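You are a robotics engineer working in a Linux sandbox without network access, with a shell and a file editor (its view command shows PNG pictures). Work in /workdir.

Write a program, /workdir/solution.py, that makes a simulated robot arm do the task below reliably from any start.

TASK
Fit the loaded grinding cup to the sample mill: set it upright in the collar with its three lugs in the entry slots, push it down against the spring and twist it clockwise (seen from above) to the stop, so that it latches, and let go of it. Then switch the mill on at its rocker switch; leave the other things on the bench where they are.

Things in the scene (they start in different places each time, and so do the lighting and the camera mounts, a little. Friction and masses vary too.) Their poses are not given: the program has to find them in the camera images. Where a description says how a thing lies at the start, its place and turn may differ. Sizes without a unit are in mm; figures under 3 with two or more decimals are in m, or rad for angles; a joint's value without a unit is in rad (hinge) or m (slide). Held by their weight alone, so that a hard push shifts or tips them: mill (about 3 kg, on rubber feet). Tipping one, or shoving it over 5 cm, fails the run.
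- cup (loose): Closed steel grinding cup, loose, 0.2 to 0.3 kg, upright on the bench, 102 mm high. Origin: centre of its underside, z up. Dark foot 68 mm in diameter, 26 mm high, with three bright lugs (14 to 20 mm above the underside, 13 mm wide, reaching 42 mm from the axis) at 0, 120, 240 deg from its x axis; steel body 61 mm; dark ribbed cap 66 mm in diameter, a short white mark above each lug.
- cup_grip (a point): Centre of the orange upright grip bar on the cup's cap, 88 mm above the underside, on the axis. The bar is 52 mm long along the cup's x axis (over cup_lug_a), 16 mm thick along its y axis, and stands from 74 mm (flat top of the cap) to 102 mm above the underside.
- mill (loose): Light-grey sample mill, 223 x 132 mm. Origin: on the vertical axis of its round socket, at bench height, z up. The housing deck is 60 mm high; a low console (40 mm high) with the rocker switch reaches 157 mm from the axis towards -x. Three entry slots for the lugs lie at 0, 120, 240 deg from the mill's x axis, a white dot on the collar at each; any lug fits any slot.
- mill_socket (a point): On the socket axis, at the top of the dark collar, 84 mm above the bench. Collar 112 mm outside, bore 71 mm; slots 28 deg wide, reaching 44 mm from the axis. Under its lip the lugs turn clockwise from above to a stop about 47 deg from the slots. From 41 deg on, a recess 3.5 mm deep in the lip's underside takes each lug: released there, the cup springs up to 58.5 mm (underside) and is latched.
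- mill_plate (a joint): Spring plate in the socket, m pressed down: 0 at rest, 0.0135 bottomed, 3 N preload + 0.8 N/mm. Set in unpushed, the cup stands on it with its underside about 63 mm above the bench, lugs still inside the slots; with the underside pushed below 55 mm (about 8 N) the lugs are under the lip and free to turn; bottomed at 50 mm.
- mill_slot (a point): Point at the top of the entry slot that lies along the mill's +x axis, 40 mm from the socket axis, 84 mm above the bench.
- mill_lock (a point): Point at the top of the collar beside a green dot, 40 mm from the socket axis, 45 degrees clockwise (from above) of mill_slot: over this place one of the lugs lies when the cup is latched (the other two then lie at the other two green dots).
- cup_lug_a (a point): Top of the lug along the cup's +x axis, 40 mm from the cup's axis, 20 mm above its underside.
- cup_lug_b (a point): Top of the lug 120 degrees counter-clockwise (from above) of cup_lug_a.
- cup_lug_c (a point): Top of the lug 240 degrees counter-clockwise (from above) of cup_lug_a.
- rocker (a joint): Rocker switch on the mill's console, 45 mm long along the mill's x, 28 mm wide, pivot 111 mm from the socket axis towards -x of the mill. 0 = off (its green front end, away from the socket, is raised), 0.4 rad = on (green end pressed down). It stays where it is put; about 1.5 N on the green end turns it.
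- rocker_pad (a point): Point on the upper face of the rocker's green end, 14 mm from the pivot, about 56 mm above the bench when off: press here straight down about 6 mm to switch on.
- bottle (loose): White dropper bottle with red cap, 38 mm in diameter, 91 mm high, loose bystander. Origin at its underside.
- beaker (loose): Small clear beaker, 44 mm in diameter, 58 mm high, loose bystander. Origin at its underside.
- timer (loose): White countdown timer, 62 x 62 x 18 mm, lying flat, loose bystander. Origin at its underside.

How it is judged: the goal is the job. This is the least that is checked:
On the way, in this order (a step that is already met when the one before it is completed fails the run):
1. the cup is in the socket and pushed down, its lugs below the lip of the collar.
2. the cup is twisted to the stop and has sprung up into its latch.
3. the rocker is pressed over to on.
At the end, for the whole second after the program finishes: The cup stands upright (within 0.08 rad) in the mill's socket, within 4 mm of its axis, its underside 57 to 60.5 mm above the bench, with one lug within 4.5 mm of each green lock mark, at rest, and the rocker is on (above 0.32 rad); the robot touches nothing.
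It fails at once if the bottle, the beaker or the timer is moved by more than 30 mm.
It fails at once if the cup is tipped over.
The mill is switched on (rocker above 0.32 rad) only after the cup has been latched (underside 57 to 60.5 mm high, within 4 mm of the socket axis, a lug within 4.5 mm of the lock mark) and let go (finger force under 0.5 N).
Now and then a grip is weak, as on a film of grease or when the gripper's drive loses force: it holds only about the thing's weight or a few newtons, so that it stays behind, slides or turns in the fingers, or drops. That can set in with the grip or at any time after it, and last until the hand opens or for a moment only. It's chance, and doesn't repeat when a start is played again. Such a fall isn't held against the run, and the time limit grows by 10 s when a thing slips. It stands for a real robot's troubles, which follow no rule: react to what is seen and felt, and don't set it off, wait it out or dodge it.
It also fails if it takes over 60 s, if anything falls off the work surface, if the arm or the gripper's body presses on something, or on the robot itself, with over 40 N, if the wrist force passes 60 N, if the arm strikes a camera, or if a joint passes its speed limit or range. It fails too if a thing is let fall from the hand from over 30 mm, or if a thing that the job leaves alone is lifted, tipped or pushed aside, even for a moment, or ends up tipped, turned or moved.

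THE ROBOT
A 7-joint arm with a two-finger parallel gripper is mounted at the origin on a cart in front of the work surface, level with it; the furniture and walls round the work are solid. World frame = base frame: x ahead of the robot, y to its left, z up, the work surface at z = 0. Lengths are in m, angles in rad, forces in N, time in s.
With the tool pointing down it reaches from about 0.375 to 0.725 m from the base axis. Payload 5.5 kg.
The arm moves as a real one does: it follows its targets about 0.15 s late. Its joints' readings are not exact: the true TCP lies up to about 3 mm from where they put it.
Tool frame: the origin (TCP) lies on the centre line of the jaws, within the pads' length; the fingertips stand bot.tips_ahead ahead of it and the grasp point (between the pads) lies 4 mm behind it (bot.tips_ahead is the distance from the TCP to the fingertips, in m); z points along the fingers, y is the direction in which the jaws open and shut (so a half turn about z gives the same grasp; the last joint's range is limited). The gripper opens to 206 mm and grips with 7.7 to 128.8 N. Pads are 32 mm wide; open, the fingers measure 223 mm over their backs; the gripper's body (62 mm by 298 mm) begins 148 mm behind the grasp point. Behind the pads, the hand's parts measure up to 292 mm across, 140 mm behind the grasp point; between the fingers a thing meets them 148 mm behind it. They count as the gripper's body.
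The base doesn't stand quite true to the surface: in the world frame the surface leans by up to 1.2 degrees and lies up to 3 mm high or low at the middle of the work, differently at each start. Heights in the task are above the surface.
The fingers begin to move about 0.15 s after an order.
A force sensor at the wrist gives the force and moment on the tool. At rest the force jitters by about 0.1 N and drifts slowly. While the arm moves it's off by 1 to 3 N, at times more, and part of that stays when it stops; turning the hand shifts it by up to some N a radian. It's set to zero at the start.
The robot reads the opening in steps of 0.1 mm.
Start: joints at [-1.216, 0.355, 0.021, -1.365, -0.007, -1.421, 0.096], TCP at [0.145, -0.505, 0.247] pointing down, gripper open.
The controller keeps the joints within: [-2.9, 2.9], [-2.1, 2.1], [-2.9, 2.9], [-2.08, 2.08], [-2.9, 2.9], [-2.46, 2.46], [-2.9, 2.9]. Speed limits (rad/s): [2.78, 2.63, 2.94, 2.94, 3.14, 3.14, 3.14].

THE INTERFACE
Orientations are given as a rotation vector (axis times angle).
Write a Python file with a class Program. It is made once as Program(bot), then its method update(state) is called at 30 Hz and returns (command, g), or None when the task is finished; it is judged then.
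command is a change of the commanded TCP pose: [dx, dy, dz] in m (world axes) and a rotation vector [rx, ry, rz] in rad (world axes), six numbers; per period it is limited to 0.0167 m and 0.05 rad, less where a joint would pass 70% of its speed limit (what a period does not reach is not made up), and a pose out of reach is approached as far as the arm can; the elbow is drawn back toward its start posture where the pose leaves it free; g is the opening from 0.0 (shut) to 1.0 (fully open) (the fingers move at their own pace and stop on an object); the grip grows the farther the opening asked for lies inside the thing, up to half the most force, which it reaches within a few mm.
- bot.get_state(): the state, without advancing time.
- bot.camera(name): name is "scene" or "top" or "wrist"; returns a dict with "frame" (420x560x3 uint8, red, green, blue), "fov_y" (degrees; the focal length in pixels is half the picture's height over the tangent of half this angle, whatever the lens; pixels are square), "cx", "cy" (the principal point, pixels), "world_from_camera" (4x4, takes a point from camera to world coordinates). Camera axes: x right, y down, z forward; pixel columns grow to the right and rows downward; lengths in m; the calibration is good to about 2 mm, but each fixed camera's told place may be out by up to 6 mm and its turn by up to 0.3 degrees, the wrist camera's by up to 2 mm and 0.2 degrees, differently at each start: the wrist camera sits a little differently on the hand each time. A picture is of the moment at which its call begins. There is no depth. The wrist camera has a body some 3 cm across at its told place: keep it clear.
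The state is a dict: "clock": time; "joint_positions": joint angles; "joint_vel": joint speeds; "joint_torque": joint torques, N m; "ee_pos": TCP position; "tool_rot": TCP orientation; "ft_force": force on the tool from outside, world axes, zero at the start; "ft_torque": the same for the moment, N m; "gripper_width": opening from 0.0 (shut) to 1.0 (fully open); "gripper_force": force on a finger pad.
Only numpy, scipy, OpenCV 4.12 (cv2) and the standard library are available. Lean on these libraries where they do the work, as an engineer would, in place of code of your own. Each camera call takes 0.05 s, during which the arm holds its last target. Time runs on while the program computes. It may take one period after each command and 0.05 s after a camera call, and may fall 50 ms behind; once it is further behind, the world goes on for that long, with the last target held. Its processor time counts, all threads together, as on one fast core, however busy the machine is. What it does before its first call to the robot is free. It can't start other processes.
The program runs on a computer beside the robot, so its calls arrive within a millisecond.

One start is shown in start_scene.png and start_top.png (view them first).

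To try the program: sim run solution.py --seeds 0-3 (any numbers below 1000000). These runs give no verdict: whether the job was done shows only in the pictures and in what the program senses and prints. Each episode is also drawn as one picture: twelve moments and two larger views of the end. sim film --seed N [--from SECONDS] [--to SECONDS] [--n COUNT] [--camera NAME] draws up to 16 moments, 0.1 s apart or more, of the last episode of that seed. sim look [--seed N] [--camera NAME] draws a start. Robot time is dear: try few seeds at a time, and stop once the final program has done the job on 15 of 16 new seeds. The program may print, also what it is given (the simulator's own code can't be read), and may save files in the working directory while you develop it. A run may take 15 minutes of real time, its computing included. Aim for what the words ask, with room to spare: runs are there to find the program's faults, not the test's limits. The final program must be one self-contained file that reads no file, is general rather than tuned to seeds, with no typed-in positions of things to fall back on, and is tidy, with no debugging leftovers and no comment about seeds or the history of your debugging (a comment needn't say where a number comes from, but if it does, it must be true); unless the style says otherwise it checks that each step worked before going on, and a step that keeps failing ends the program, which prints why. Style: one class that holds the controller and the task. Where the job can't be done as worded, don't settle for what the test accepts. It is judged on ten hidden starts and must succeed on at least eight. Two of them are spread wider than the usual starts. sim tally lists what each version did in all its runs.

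```bash
cd /workdir; ls -la; sim --help; nproc; python3 -V
```

View /workdir/start_scene.png

View /workdir/start_top.png

```text
total 492
drwxr-xr-x  3 agent agent   4096 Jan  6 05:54 .
drwxr-xr-x 23 root  root    4096 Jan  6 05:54 ..
drwxr-xr-x  2 agent agent   4096 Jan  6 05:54 pics
-rw-r--r--  1 agent agent 228556 Jan  1  1970 start_scene.png
-rw-r--r--  1 agent agent 258851 Jan  1  1970 start_top.png
usage: sim [-h] {run,look,film,tally} ...

positional arguments:
  {run,look,film,tally}

options:
  -h, --help            show this help message and exit
4
Python 3.13.15
```

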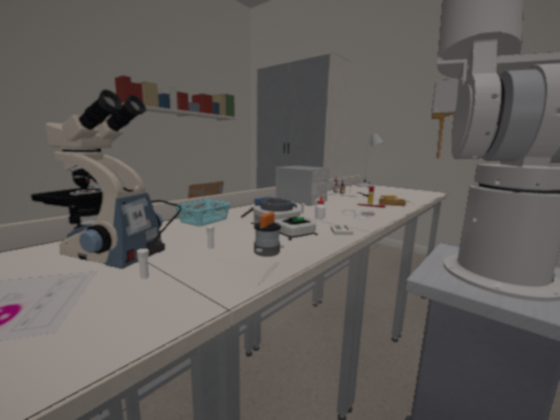

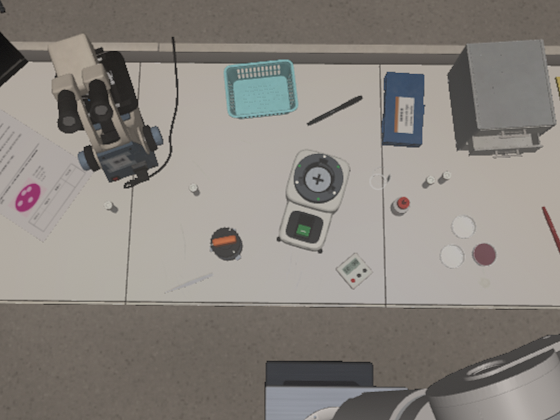

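```bash
cd /workdir; for c in run look film tally; do sim $c -h; done; ls pics; for s in 1 2 3 4 5 6; do sim look --seed $s --camera top; done; sim look --seed 1 --camera wrist; ls pics
```

```text
usage: sim run [-h] [--seeds SEEDS] [--film] program

positional arguments:
  program

options:
  -h, --help     show this help message and exit
  --seeds SEEDS
  --film
usage: sim look [-h] [--seed SEED] [--camera CAMERA]

options:
  -h, --help       show this help message and exit
  --seed SEED
  --camera CAMERA
usage: sim film [-h] [--seed SEED] [--from START] [--to STOP] [--n N]
                [--camera CAMERA]

options:
  -h, --help       show this help message and exit
  --seed SEED
  --from START
  --to STOP
  --n N
  --camera CAMERA
usage: sim tally [-h] [program]

positional arguments:
  program

options:
  -h, --help  show this help message and exit
picture: /workdir/pics/look_1.png
picture: /workdir/pics/look_2.png
picture: /workdir/pics/look_3.png
picture: /workdir/pics/look_4.png
picture: /workdir/pics/look_5.png
picture: /workdir/pics/look_6.png
picture: /workdir/pics/look_7.png
look_1.png
look_2.png
look_3.png
look_4.png
look_5.png
look_6.png
look_7.png
```

```bash
cd /workdir; python3 -c "
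import cv2,numpy as np
I=[cv2.imread(f'pics/look_{i}.png') for i in range(1,8)]
print([i.shape for i in I])
cv2.imwrite('m.png',np.vstack([np.hstack(I[:3]),np.hstack(I[3:6])]))"
```

View /workdir/m.png

View /workdir/pics/look_7.png

```text
[(420, 560, 3), (420, 560, 3), (420, 560, 3), (420, 560, 3), (420, 560, 3), (420, 560, 3), (420, 560, 3)]
```

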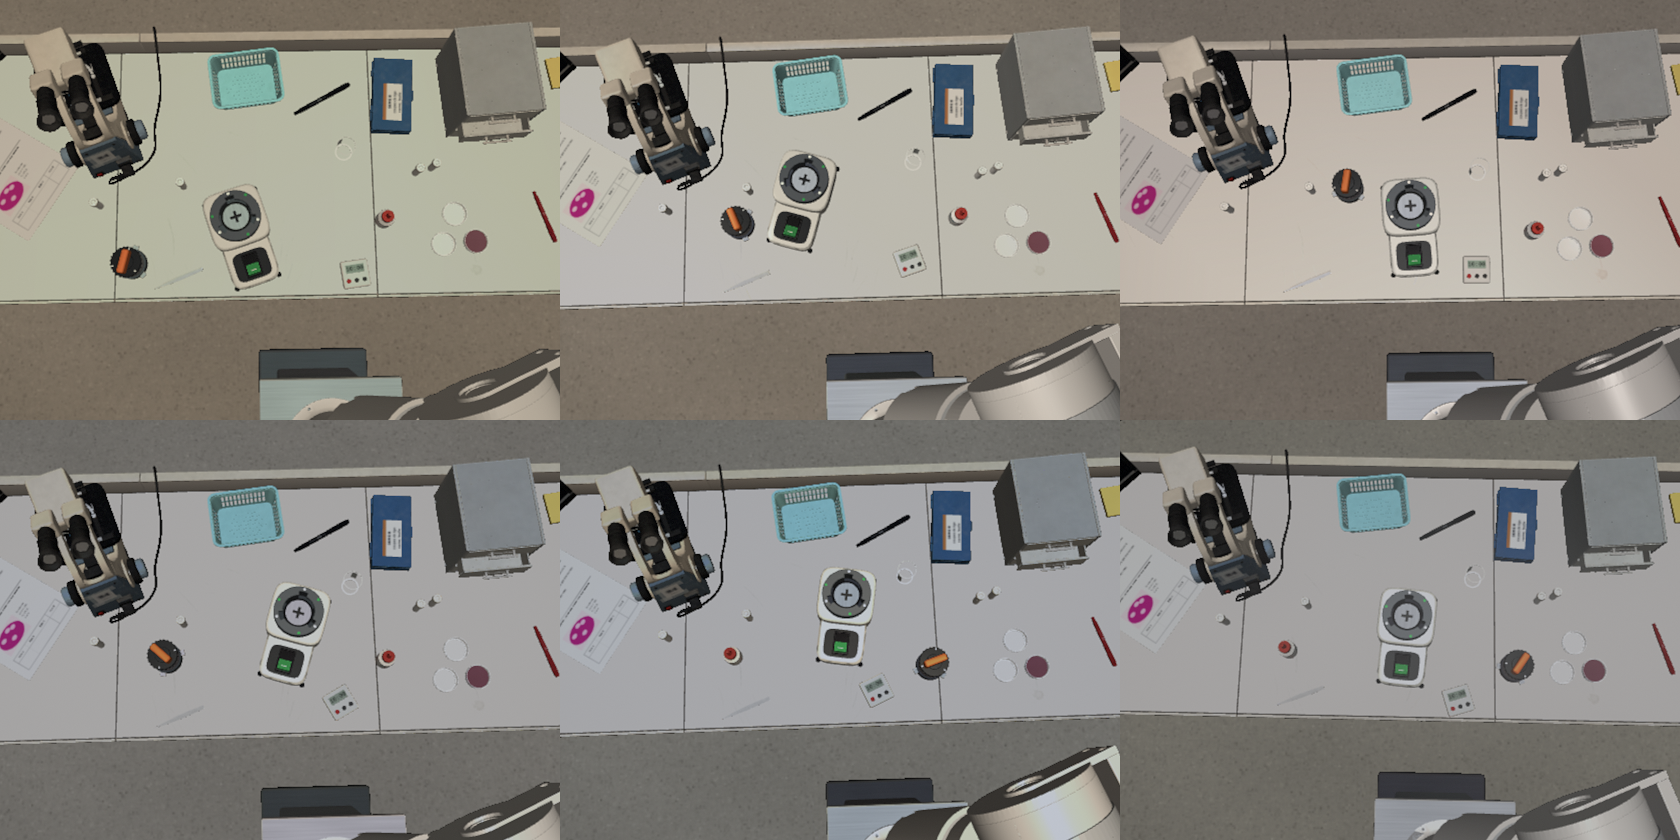

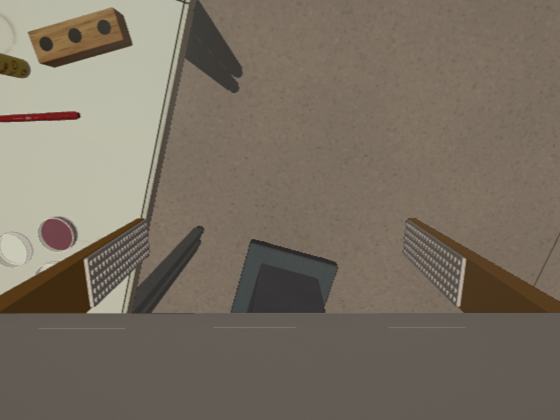

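```bash
cd /workdir; mkdir -p d; cat > probe.py <<'E'
import numpy as np, pickle, time
np.set_printoptions(precision=4,suppress=True)
class Program:
    def __init__(s,bot):
        s.bot=bot
        print(bot.tips_ahead,[a for a in dir(bot) if a[0]!='_'])
        st=bot.get_state(); print(st)
        D={}
        for n in('top','scene','wrist'):
            c=bot.camera(n); D[n]=c
            print(n,{k:v for k,v in c.items() if k!='frame'})
        pickle.dump((st,D),open('d/probe_%d.pkl'%(time.time()*1000),'wb'))
    def update(s,st): return None
E
sim run probe.py --seeds 1; ls d
```

```text
seed 1: ran (1.45 s)
  peaks (forces smoothed over 0.04 s; joint_speed as a share of its limit): {'wrist_N': 0.03, 'joint_speed': 0.0}
  printed:
    0.008 ['PlanningError', 'camera', 'get_state', 'tips_ahead']
    {'clock': 0.0, 'joint_positions': array([-1.2165,  0.3552,  0.0212, -1.3659, -0.0073, -1.4215,  0.0955]), 'joint_vel': array([-0.0013, -0.0001,  0.0016,  0.0016,  0.0009,  0.0007,  0.0006]), 'joint_torque': array([  0.961 , -63.7749,  -3.0501,  28.9054,  -2.0409,   0.0491,
             0.0043]), 'ee_pos': array([ 0.1449, -0.5042,  0.2461]), 'tool_rot': array([-2.509 ,  1.8896,  0.0011]), 'ft_force': array([0., 0., 0.]), 'ft_torque': array([ 0.003 , -0.0068,  0.002 ]), 'gripper_force': 0.0, 'gripper_width': 0.9997665369649806}
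    top {'fov_y': 38.95888184601191, 'cx': 280.0120975728027, 'cy': 206.13116399935691, 'world_from_camera': array([[-0.019 , -0.9884,  0.1507,  0.3271],
           [-0.9998,  0.018 , -0.0078,  0.1227],
           [ 0.005 , -0.1508, -0.9885,  1.37  ],
           [ 0.    ,  0.    ,  0.    ,  1.    ]])}
    scene {'fov_y': 73.40528728645066, 'cx': 279.95624961260756, 'cy': 209.71650147397133, 'world_from_camera': array([[-0.7534, -0.1627,  0.6371,  0.0292],
           [-0.6575,  0.1739, -0.7331,  0.7478],
           [ 0.0085, -0.9712, -0.238 ,  0.2702],
           [ 0.    ,  0.    ,  0.    ,  1.    ]])}
    wrist {'fov_y': 64.78190635645916, 'cx': 278.9999467521854, 'cy': 205.53655154567707, 'world_from_camera': array([[-0.9611, -0.2696, -0.0606,  0.1679],
           [-0.2763,  0.9369,  0.2141, -0.5844],
           [-0.001 ,  0.2225, -0.9749,  0.4937],
           [ 0.    ,  0.    ,  0.    ,  1.    ]])}
1 run
probe_1799214940931.pkl
```

```bash
cd /workdir; python3 -c "
import cv2,numpy as np
I=[cv2.imread(f'pics/look_{i}.png') for i in (1,3,5,6)]
J=[cv2.resize(i[130:310,100:420],None,fx=3,fy=3,interpolation=cv2.INTER_CUBIC) for i in I]
cv2.imwrite('m.png',np.vstack([np.hstack(J[:2]),np.hstack(J[2:])]))"; for s in 7 8 9 10 11 12 13 14 15 16 17 18; do sim look --seed $s --camera top >/dev/null; done; python3 -c "
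import cv2,numpy as np
I=[cv2.imread(f'pics/look_{i}.png')[20:330] for i in range(8,20)]
cv2.imwrite('m2.png',np.vstack([np.hstack(I[k:k+3]) for k in (0,3,6,9)]))"
```

View /workdir/m.png

View /workdir/m2.png

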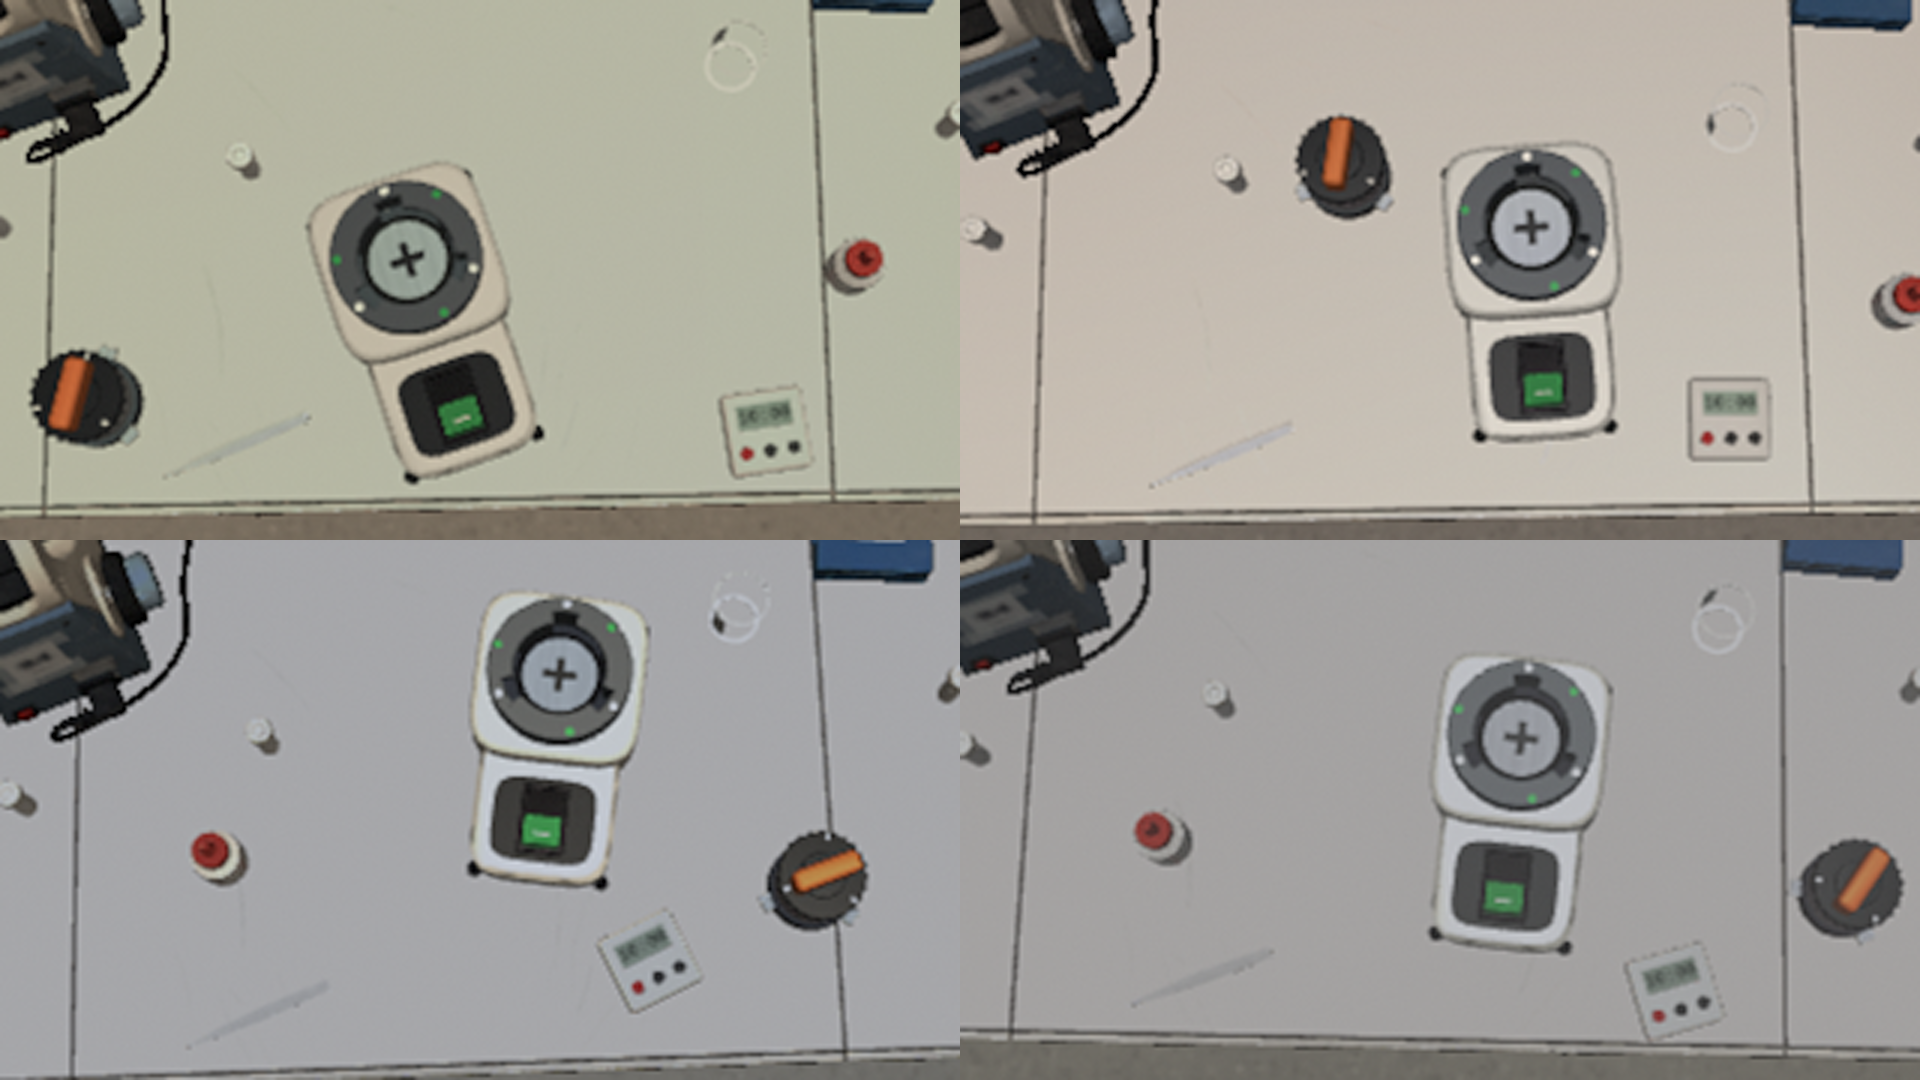

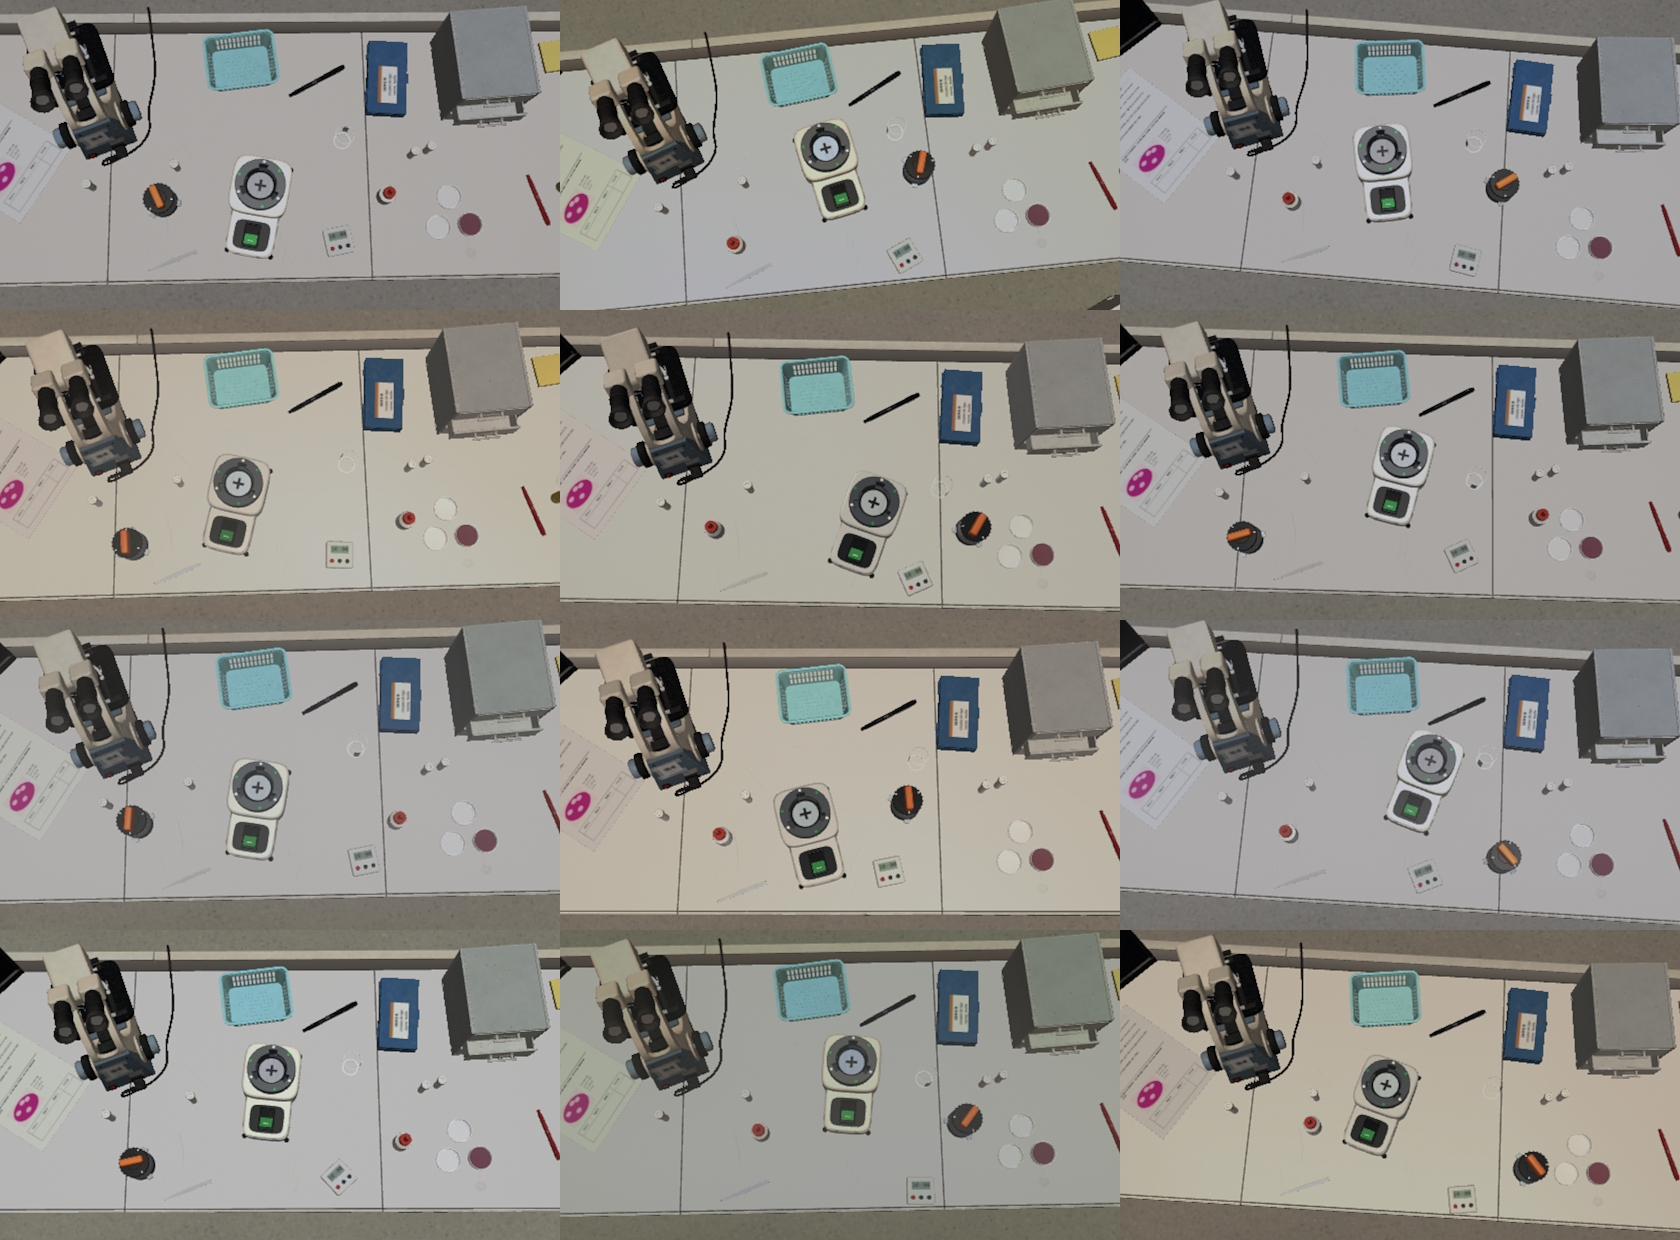

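```bash
cd /workdir; cat > probe.py <<'E'
import numpy as np, pickle, time, cv2
from scipy.spatial.transform import Rotation as Rot
np.set_printoptions(precision=4,suppress=True)
def down(yaw): return Rot.from_euler('z',yaw)*Rot.from_euler('x',np.pi)
def K(c):
    f=210/np.tan(np.radians(c['fov_y'])/2); return np.array([[f,0,c['cx']],[0,f,c['cy']],[0,0,1]])
def back(c,uv,z):
    T=c['world_from_camera']; d=T[:3,:3]@np.linalg.solve(K(c),[uv[0],uv[1],1]); return T[:3,3]+d*(z-T[2,3])/d[2]
class Program:
    def __init__(s,bot):
        s.bot=bot; s.st=bot.get_state(); s.p=s.st['ee_pos'].copy(); s.R=Rot.from_rotvec(s.st['tool_rot']); s.g=.3
        s.D=[]; s.log=[]; s.gen=s.run()
    def update(s,st):
        s.st=st; s.log.append((st,s.p.copy(),s.R.as_rotvec(),s.g))
        return next(s.gen,None)
    def step(s,p,R):
        c=np.r_[p-s.p,(R*s.R.inv()).as_rotvec()]; s.p=np.array(p); s.R=R; return c,s.g
    def move(s,p,R,v=.3,w=1.0,wait=12):
        p0,R0=s.p.copy(),s.R; p=np.array(p); r=(R*R0.inv()).as_rotvec()
        n=int(30*max(1.5*np.linalg.norm(p-p0)/v,1.5*np.linalg.norm(r)/w,.4))
        for i in range(1,n+1):
            t=i/n; t=t*t*(3-2*t); yield s.step(p0+t*(p-p0),Rot.from_rotvec(r*t)*R0)
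        for i in range(wait): yield s.step(p,R)
        print(round(s.st['clock'],2),'err',(s.st['ee_pos']-p)*1e3,(Rot.from_rotvec(s.st['tool_rot'])*R.inv()).as_rotvec(),s.st['ft_force'],s.st['joint_positions'])
    def snap(s,tag,n='wrist'):
        c=s.bot.camera(n); s.D.append((tag,c,s.st)); return c
    def run(s):
        c=s.snap('top','top'); s.snap('scene','scene')
        h=cv2.cvtColor(c['frame'],cv2.COLOR_RGB2HSV)
        def blob(m):
            m=m.astype(np.uint8); m[:,:90]=0; m[:,450:]=0; m[:140]=0
            n,l,st,ce=cv2.connectedComponentsWithStats(m); k=1+st[1:,4].argmax(); return ce[k],np.argwhere(l==k)[:,::-1]
        ce,px=blob((h[...,0]>6)&(h[...,0]<20)&(h[...,1]>130)&(h[...,2]>100))
        cup=back(c,ce,.1); P=np.array([back(c,q,.1)[:2] for q in px]); v=np.linalg.eigh(np.cov(P.T))[1][:,1]; cy=np.arctan(v[1]/v[0])
        rk=back(c,blob((h[...,0]>50)&(h[...,0]<80)&(h[...,1]>110))[0],.056)
        print(cup,cy,rk)
        m=rk+[.125,0,0]
        yield from s.move([.42,-.15,.25],down(-.4),wait=0)
        for d,yaw in(([0,0,.2],0),([0,0,.14],0),([-.05,0,.14],0),([-.1,0,.12],0),([0,0,.14],.8)):
            yield from s.move(np.r_[m[:2],0]+d,down(yaw)); s.snap('mill')
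        s.snap('top','top')
        yield from s.move(np.r_[m[:2],.17],down(0),wait=0)
        u=np.array([np.cos(cy),np.sin(cy),0])
        for d in(np.array([0,0,.16]),np.array([0,0,.13])-.04*u,np.array([0,0,.125])):
            yield from s.move(np.r_[cup[:2],0]+d,down(cy)); s.snap('cup')
        s.snap('scene','scene')
        pickle.dump((s.D,s.log),open('d/p2_%d.pkl'%(cup[1]*1000),'wb'))
E
sim run probe.py --seeds 1,15; ls d pics
```

```text
seed 1: ran (14.9 s)
  peaks (forces smoothed over 0.04 s; joint_speed as a share of its limit): {'wrist_N': 2.88, 'joint_speed': 0.32}
  printed:
    [0.4095 0.4513 0.1   ] -0.25704625769153455 [0.3905 0.1744 0.056 ]
    2.33 err [-2.9938 -3.432   1.1755] [-0.0014 -0.0052 -0.0074] [0.6996 0.9432 0.2537] [-0.4686  0.1216  0.2575 -1.6541 -0.0318 -1.3645  0.2007]
    4.43 err [ 0.8723 -3.085   0.9873] [-0.0033 -0.0032 -0.0022] [0.1065 0.7381 0.0226] [ 0.1824  0.3519  0.3225 -1.4923 -0.1177 -1.3146  0.5184]
    5.28 err [-0.8184 -0.894   0.9798] [-0.0008 -0.0002  0.0002] [0.1326 1.0352 0.1496] [ 0.2558  0.4119  0.223  -1.573  -0.0973 -1.1677  0.4988]
    6.13 err [ 0.0186 -0.8389  0.6382] [-0.0001 -0.0012 -0.0015] [ 0.3713  1.0912 -0.168 ] [ 0.3487  0.3363  0.1368 -1.6911 -0.0508 -1.1165  0.5016]
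    6.98 err [ 0.4291 -0.7331  0.4935] [ 0.     -0.0011 -0.0024] [ 0.4452  0.8757 -0.155 ] [ 0.4505  0.2845  0.0619 -1.8327 -0.0209 -1.024   0.5232]
    8.63 err [ 0.7212 -1.0648  0.5658] [ 0.0012 -0.0021 -0.0013] [-0.3032  1.4526  0.1288] [ 0.2999  0.4257  0.1582 -1.5533 -0.0706 -1.1658 -0.3268]
    9.93 err [ 0.8014 -0.6031 -0.6093] [-0.001  -0.0026  0.0417] [ 0.4229  1.066  -0.1278] [ 0.4255  0.4459 -0.0201 -1.4499  0.0072 -1.2438  0.3634]
    11.8 err [-0.7196 -0.7041  0.0814] [-0.001  -0.0001  0.0002] [ 0.4583  0.741  -0.0524] [ 0.879   0.5723  0.056  -1.2608 -0.0321 -1.3101  1.1911]
    12.65 err [ 0.1933 -0.3283  0.4469] [-0.0012 -0.0013  0.0012] [0.3782 0.9303 0.4986] [ 0.9471  0.5593  0.0434 -1.3697 -0.0264 -1.2134  1.249 ]
    13.5 err [ 1.2057 -0.694  -0.0317] [ 0.0005 -0.0006 -0.003 ] [0.3917 0.9015 0.2621] [ 0.8769  0.5979  0.0537 -1.3173 -0.0322 -1.2265  1.1922]
seed 15: ran (15.0 s)
  peaks (forces smoothed over 0.04 s; joint_speed as a share of its limit): {'wrist_N': 2.78, 'joint_speed': 0.37}
  printed:
    [ 0.4495 -0.1123  0.1   ] 0.7601689980442906 [0.542  0.0993 0.056 ]
    2.33 err [-3.0131 -3.4413  1.1698] [-0.0014 -0.0052 -0.0074] [-0.6374 -0.1589 -0.8772] [-0.4687  0.1216  0.2575 -1.6542 -0.0318 -1.3645  0.2007]
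    4.5 err [ 0.0152 -2.3373  1.1357] [-0.0034 -0.0023 -0.0006] [-0.6995 -0.3856  0.2409] [ 0.0272  0.6495  0.3904 -1.0057 -0.2365 -1.5239  0.3557]
    5.35 err [-0.7309 -0.4168  0.9476] [-0.0005  0.      0.0005] [ 0.0029 -0.3119  0.3808] [ 0.0643  0.6846  0.3007 -1.1058 -0.1925 -1.3773  0.337 ]
    6.2 err [ 0.1049 -0.2223 -0.5878] [0.0002 0.0005 0.0001] [-0.6713  0.0951  0.3348] [ 0.1115  0.5881  0.2103 -1.2835 -0.1207 -1.2826  0.3216]
    7.05 err [ 0.981  -0.2095  1.113 ] [ 0.0006 -0.0025 -0.0001] [-0.5613 -0.0734  0.232 ] [ 0.1692  0.5128  0.1304 -1.4697 -0.0697 -1.1611  0.3108]
    8.7 err [ 0.8649 -2.5074  0.8483] [-0.001  -0.0028 -0.001 ] [-0.605  -0.8212 -0.0514] [ 0.0587  0.6839  0.3057 -1.1078 -0.1969 -1.3744 -0.4619]
    10.0 err [ 0.6725 -0.5574 -0.6159] [-0.0009 -0.0024  0.0412] [0.2082 0.4712 0.4459] [ 0.1562  0.7081  0.131  -0.9869 -0.0871 -1.4493  0.2251]
    11.9 err [-0.6341 -0.2866 -0.4473] [ 0.0013  0.0023 -0.0008] [-0.6541 -0.4054  0.5292] [-0.1452  0.2858 -0.0007 -1.7134  0.0012 -1.1448 -0.9056]
    12.75 err [-0.7144 -1.2107  1.3996] [ 0.0008 -0.0024 -0.0027] [-0.2507 -0.1261  0.4313] [-0.1775  0.284  -0.0531 -1.8066  0.0187 -1.0492 -0.9952]
    13.6 err [ 1.899   1.3793 -0.0992] [ 0.0023 -0.0031  0.0028] [-0.4154 -0.3711 -0.0813] [-0.1148  0.3296 -0.0366 -1.7604  0.0168 -1.0491 -0.9208]
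seed 1 drawn, picture: /workdir/pics/film_3_1.png
seed 15 drawn, picture: /workdir/pics/film_3_15.png
2 run
d:
p2_-112.pkl
p2_451.pkl
probe_1799214940931.pkl

pics:
film_3_1.png
film_3_15.png
look_1.png
look_10.png
look_11.png
look_12.png
look_13.png
look_14.png
look_15.png
look_16.png
look_17.png
look_18.png
look_19.png
look_2.png
look_3.png
look_4.png
look_5.png
look_6.png
look_7.png
look_8.png
look_9.png
```

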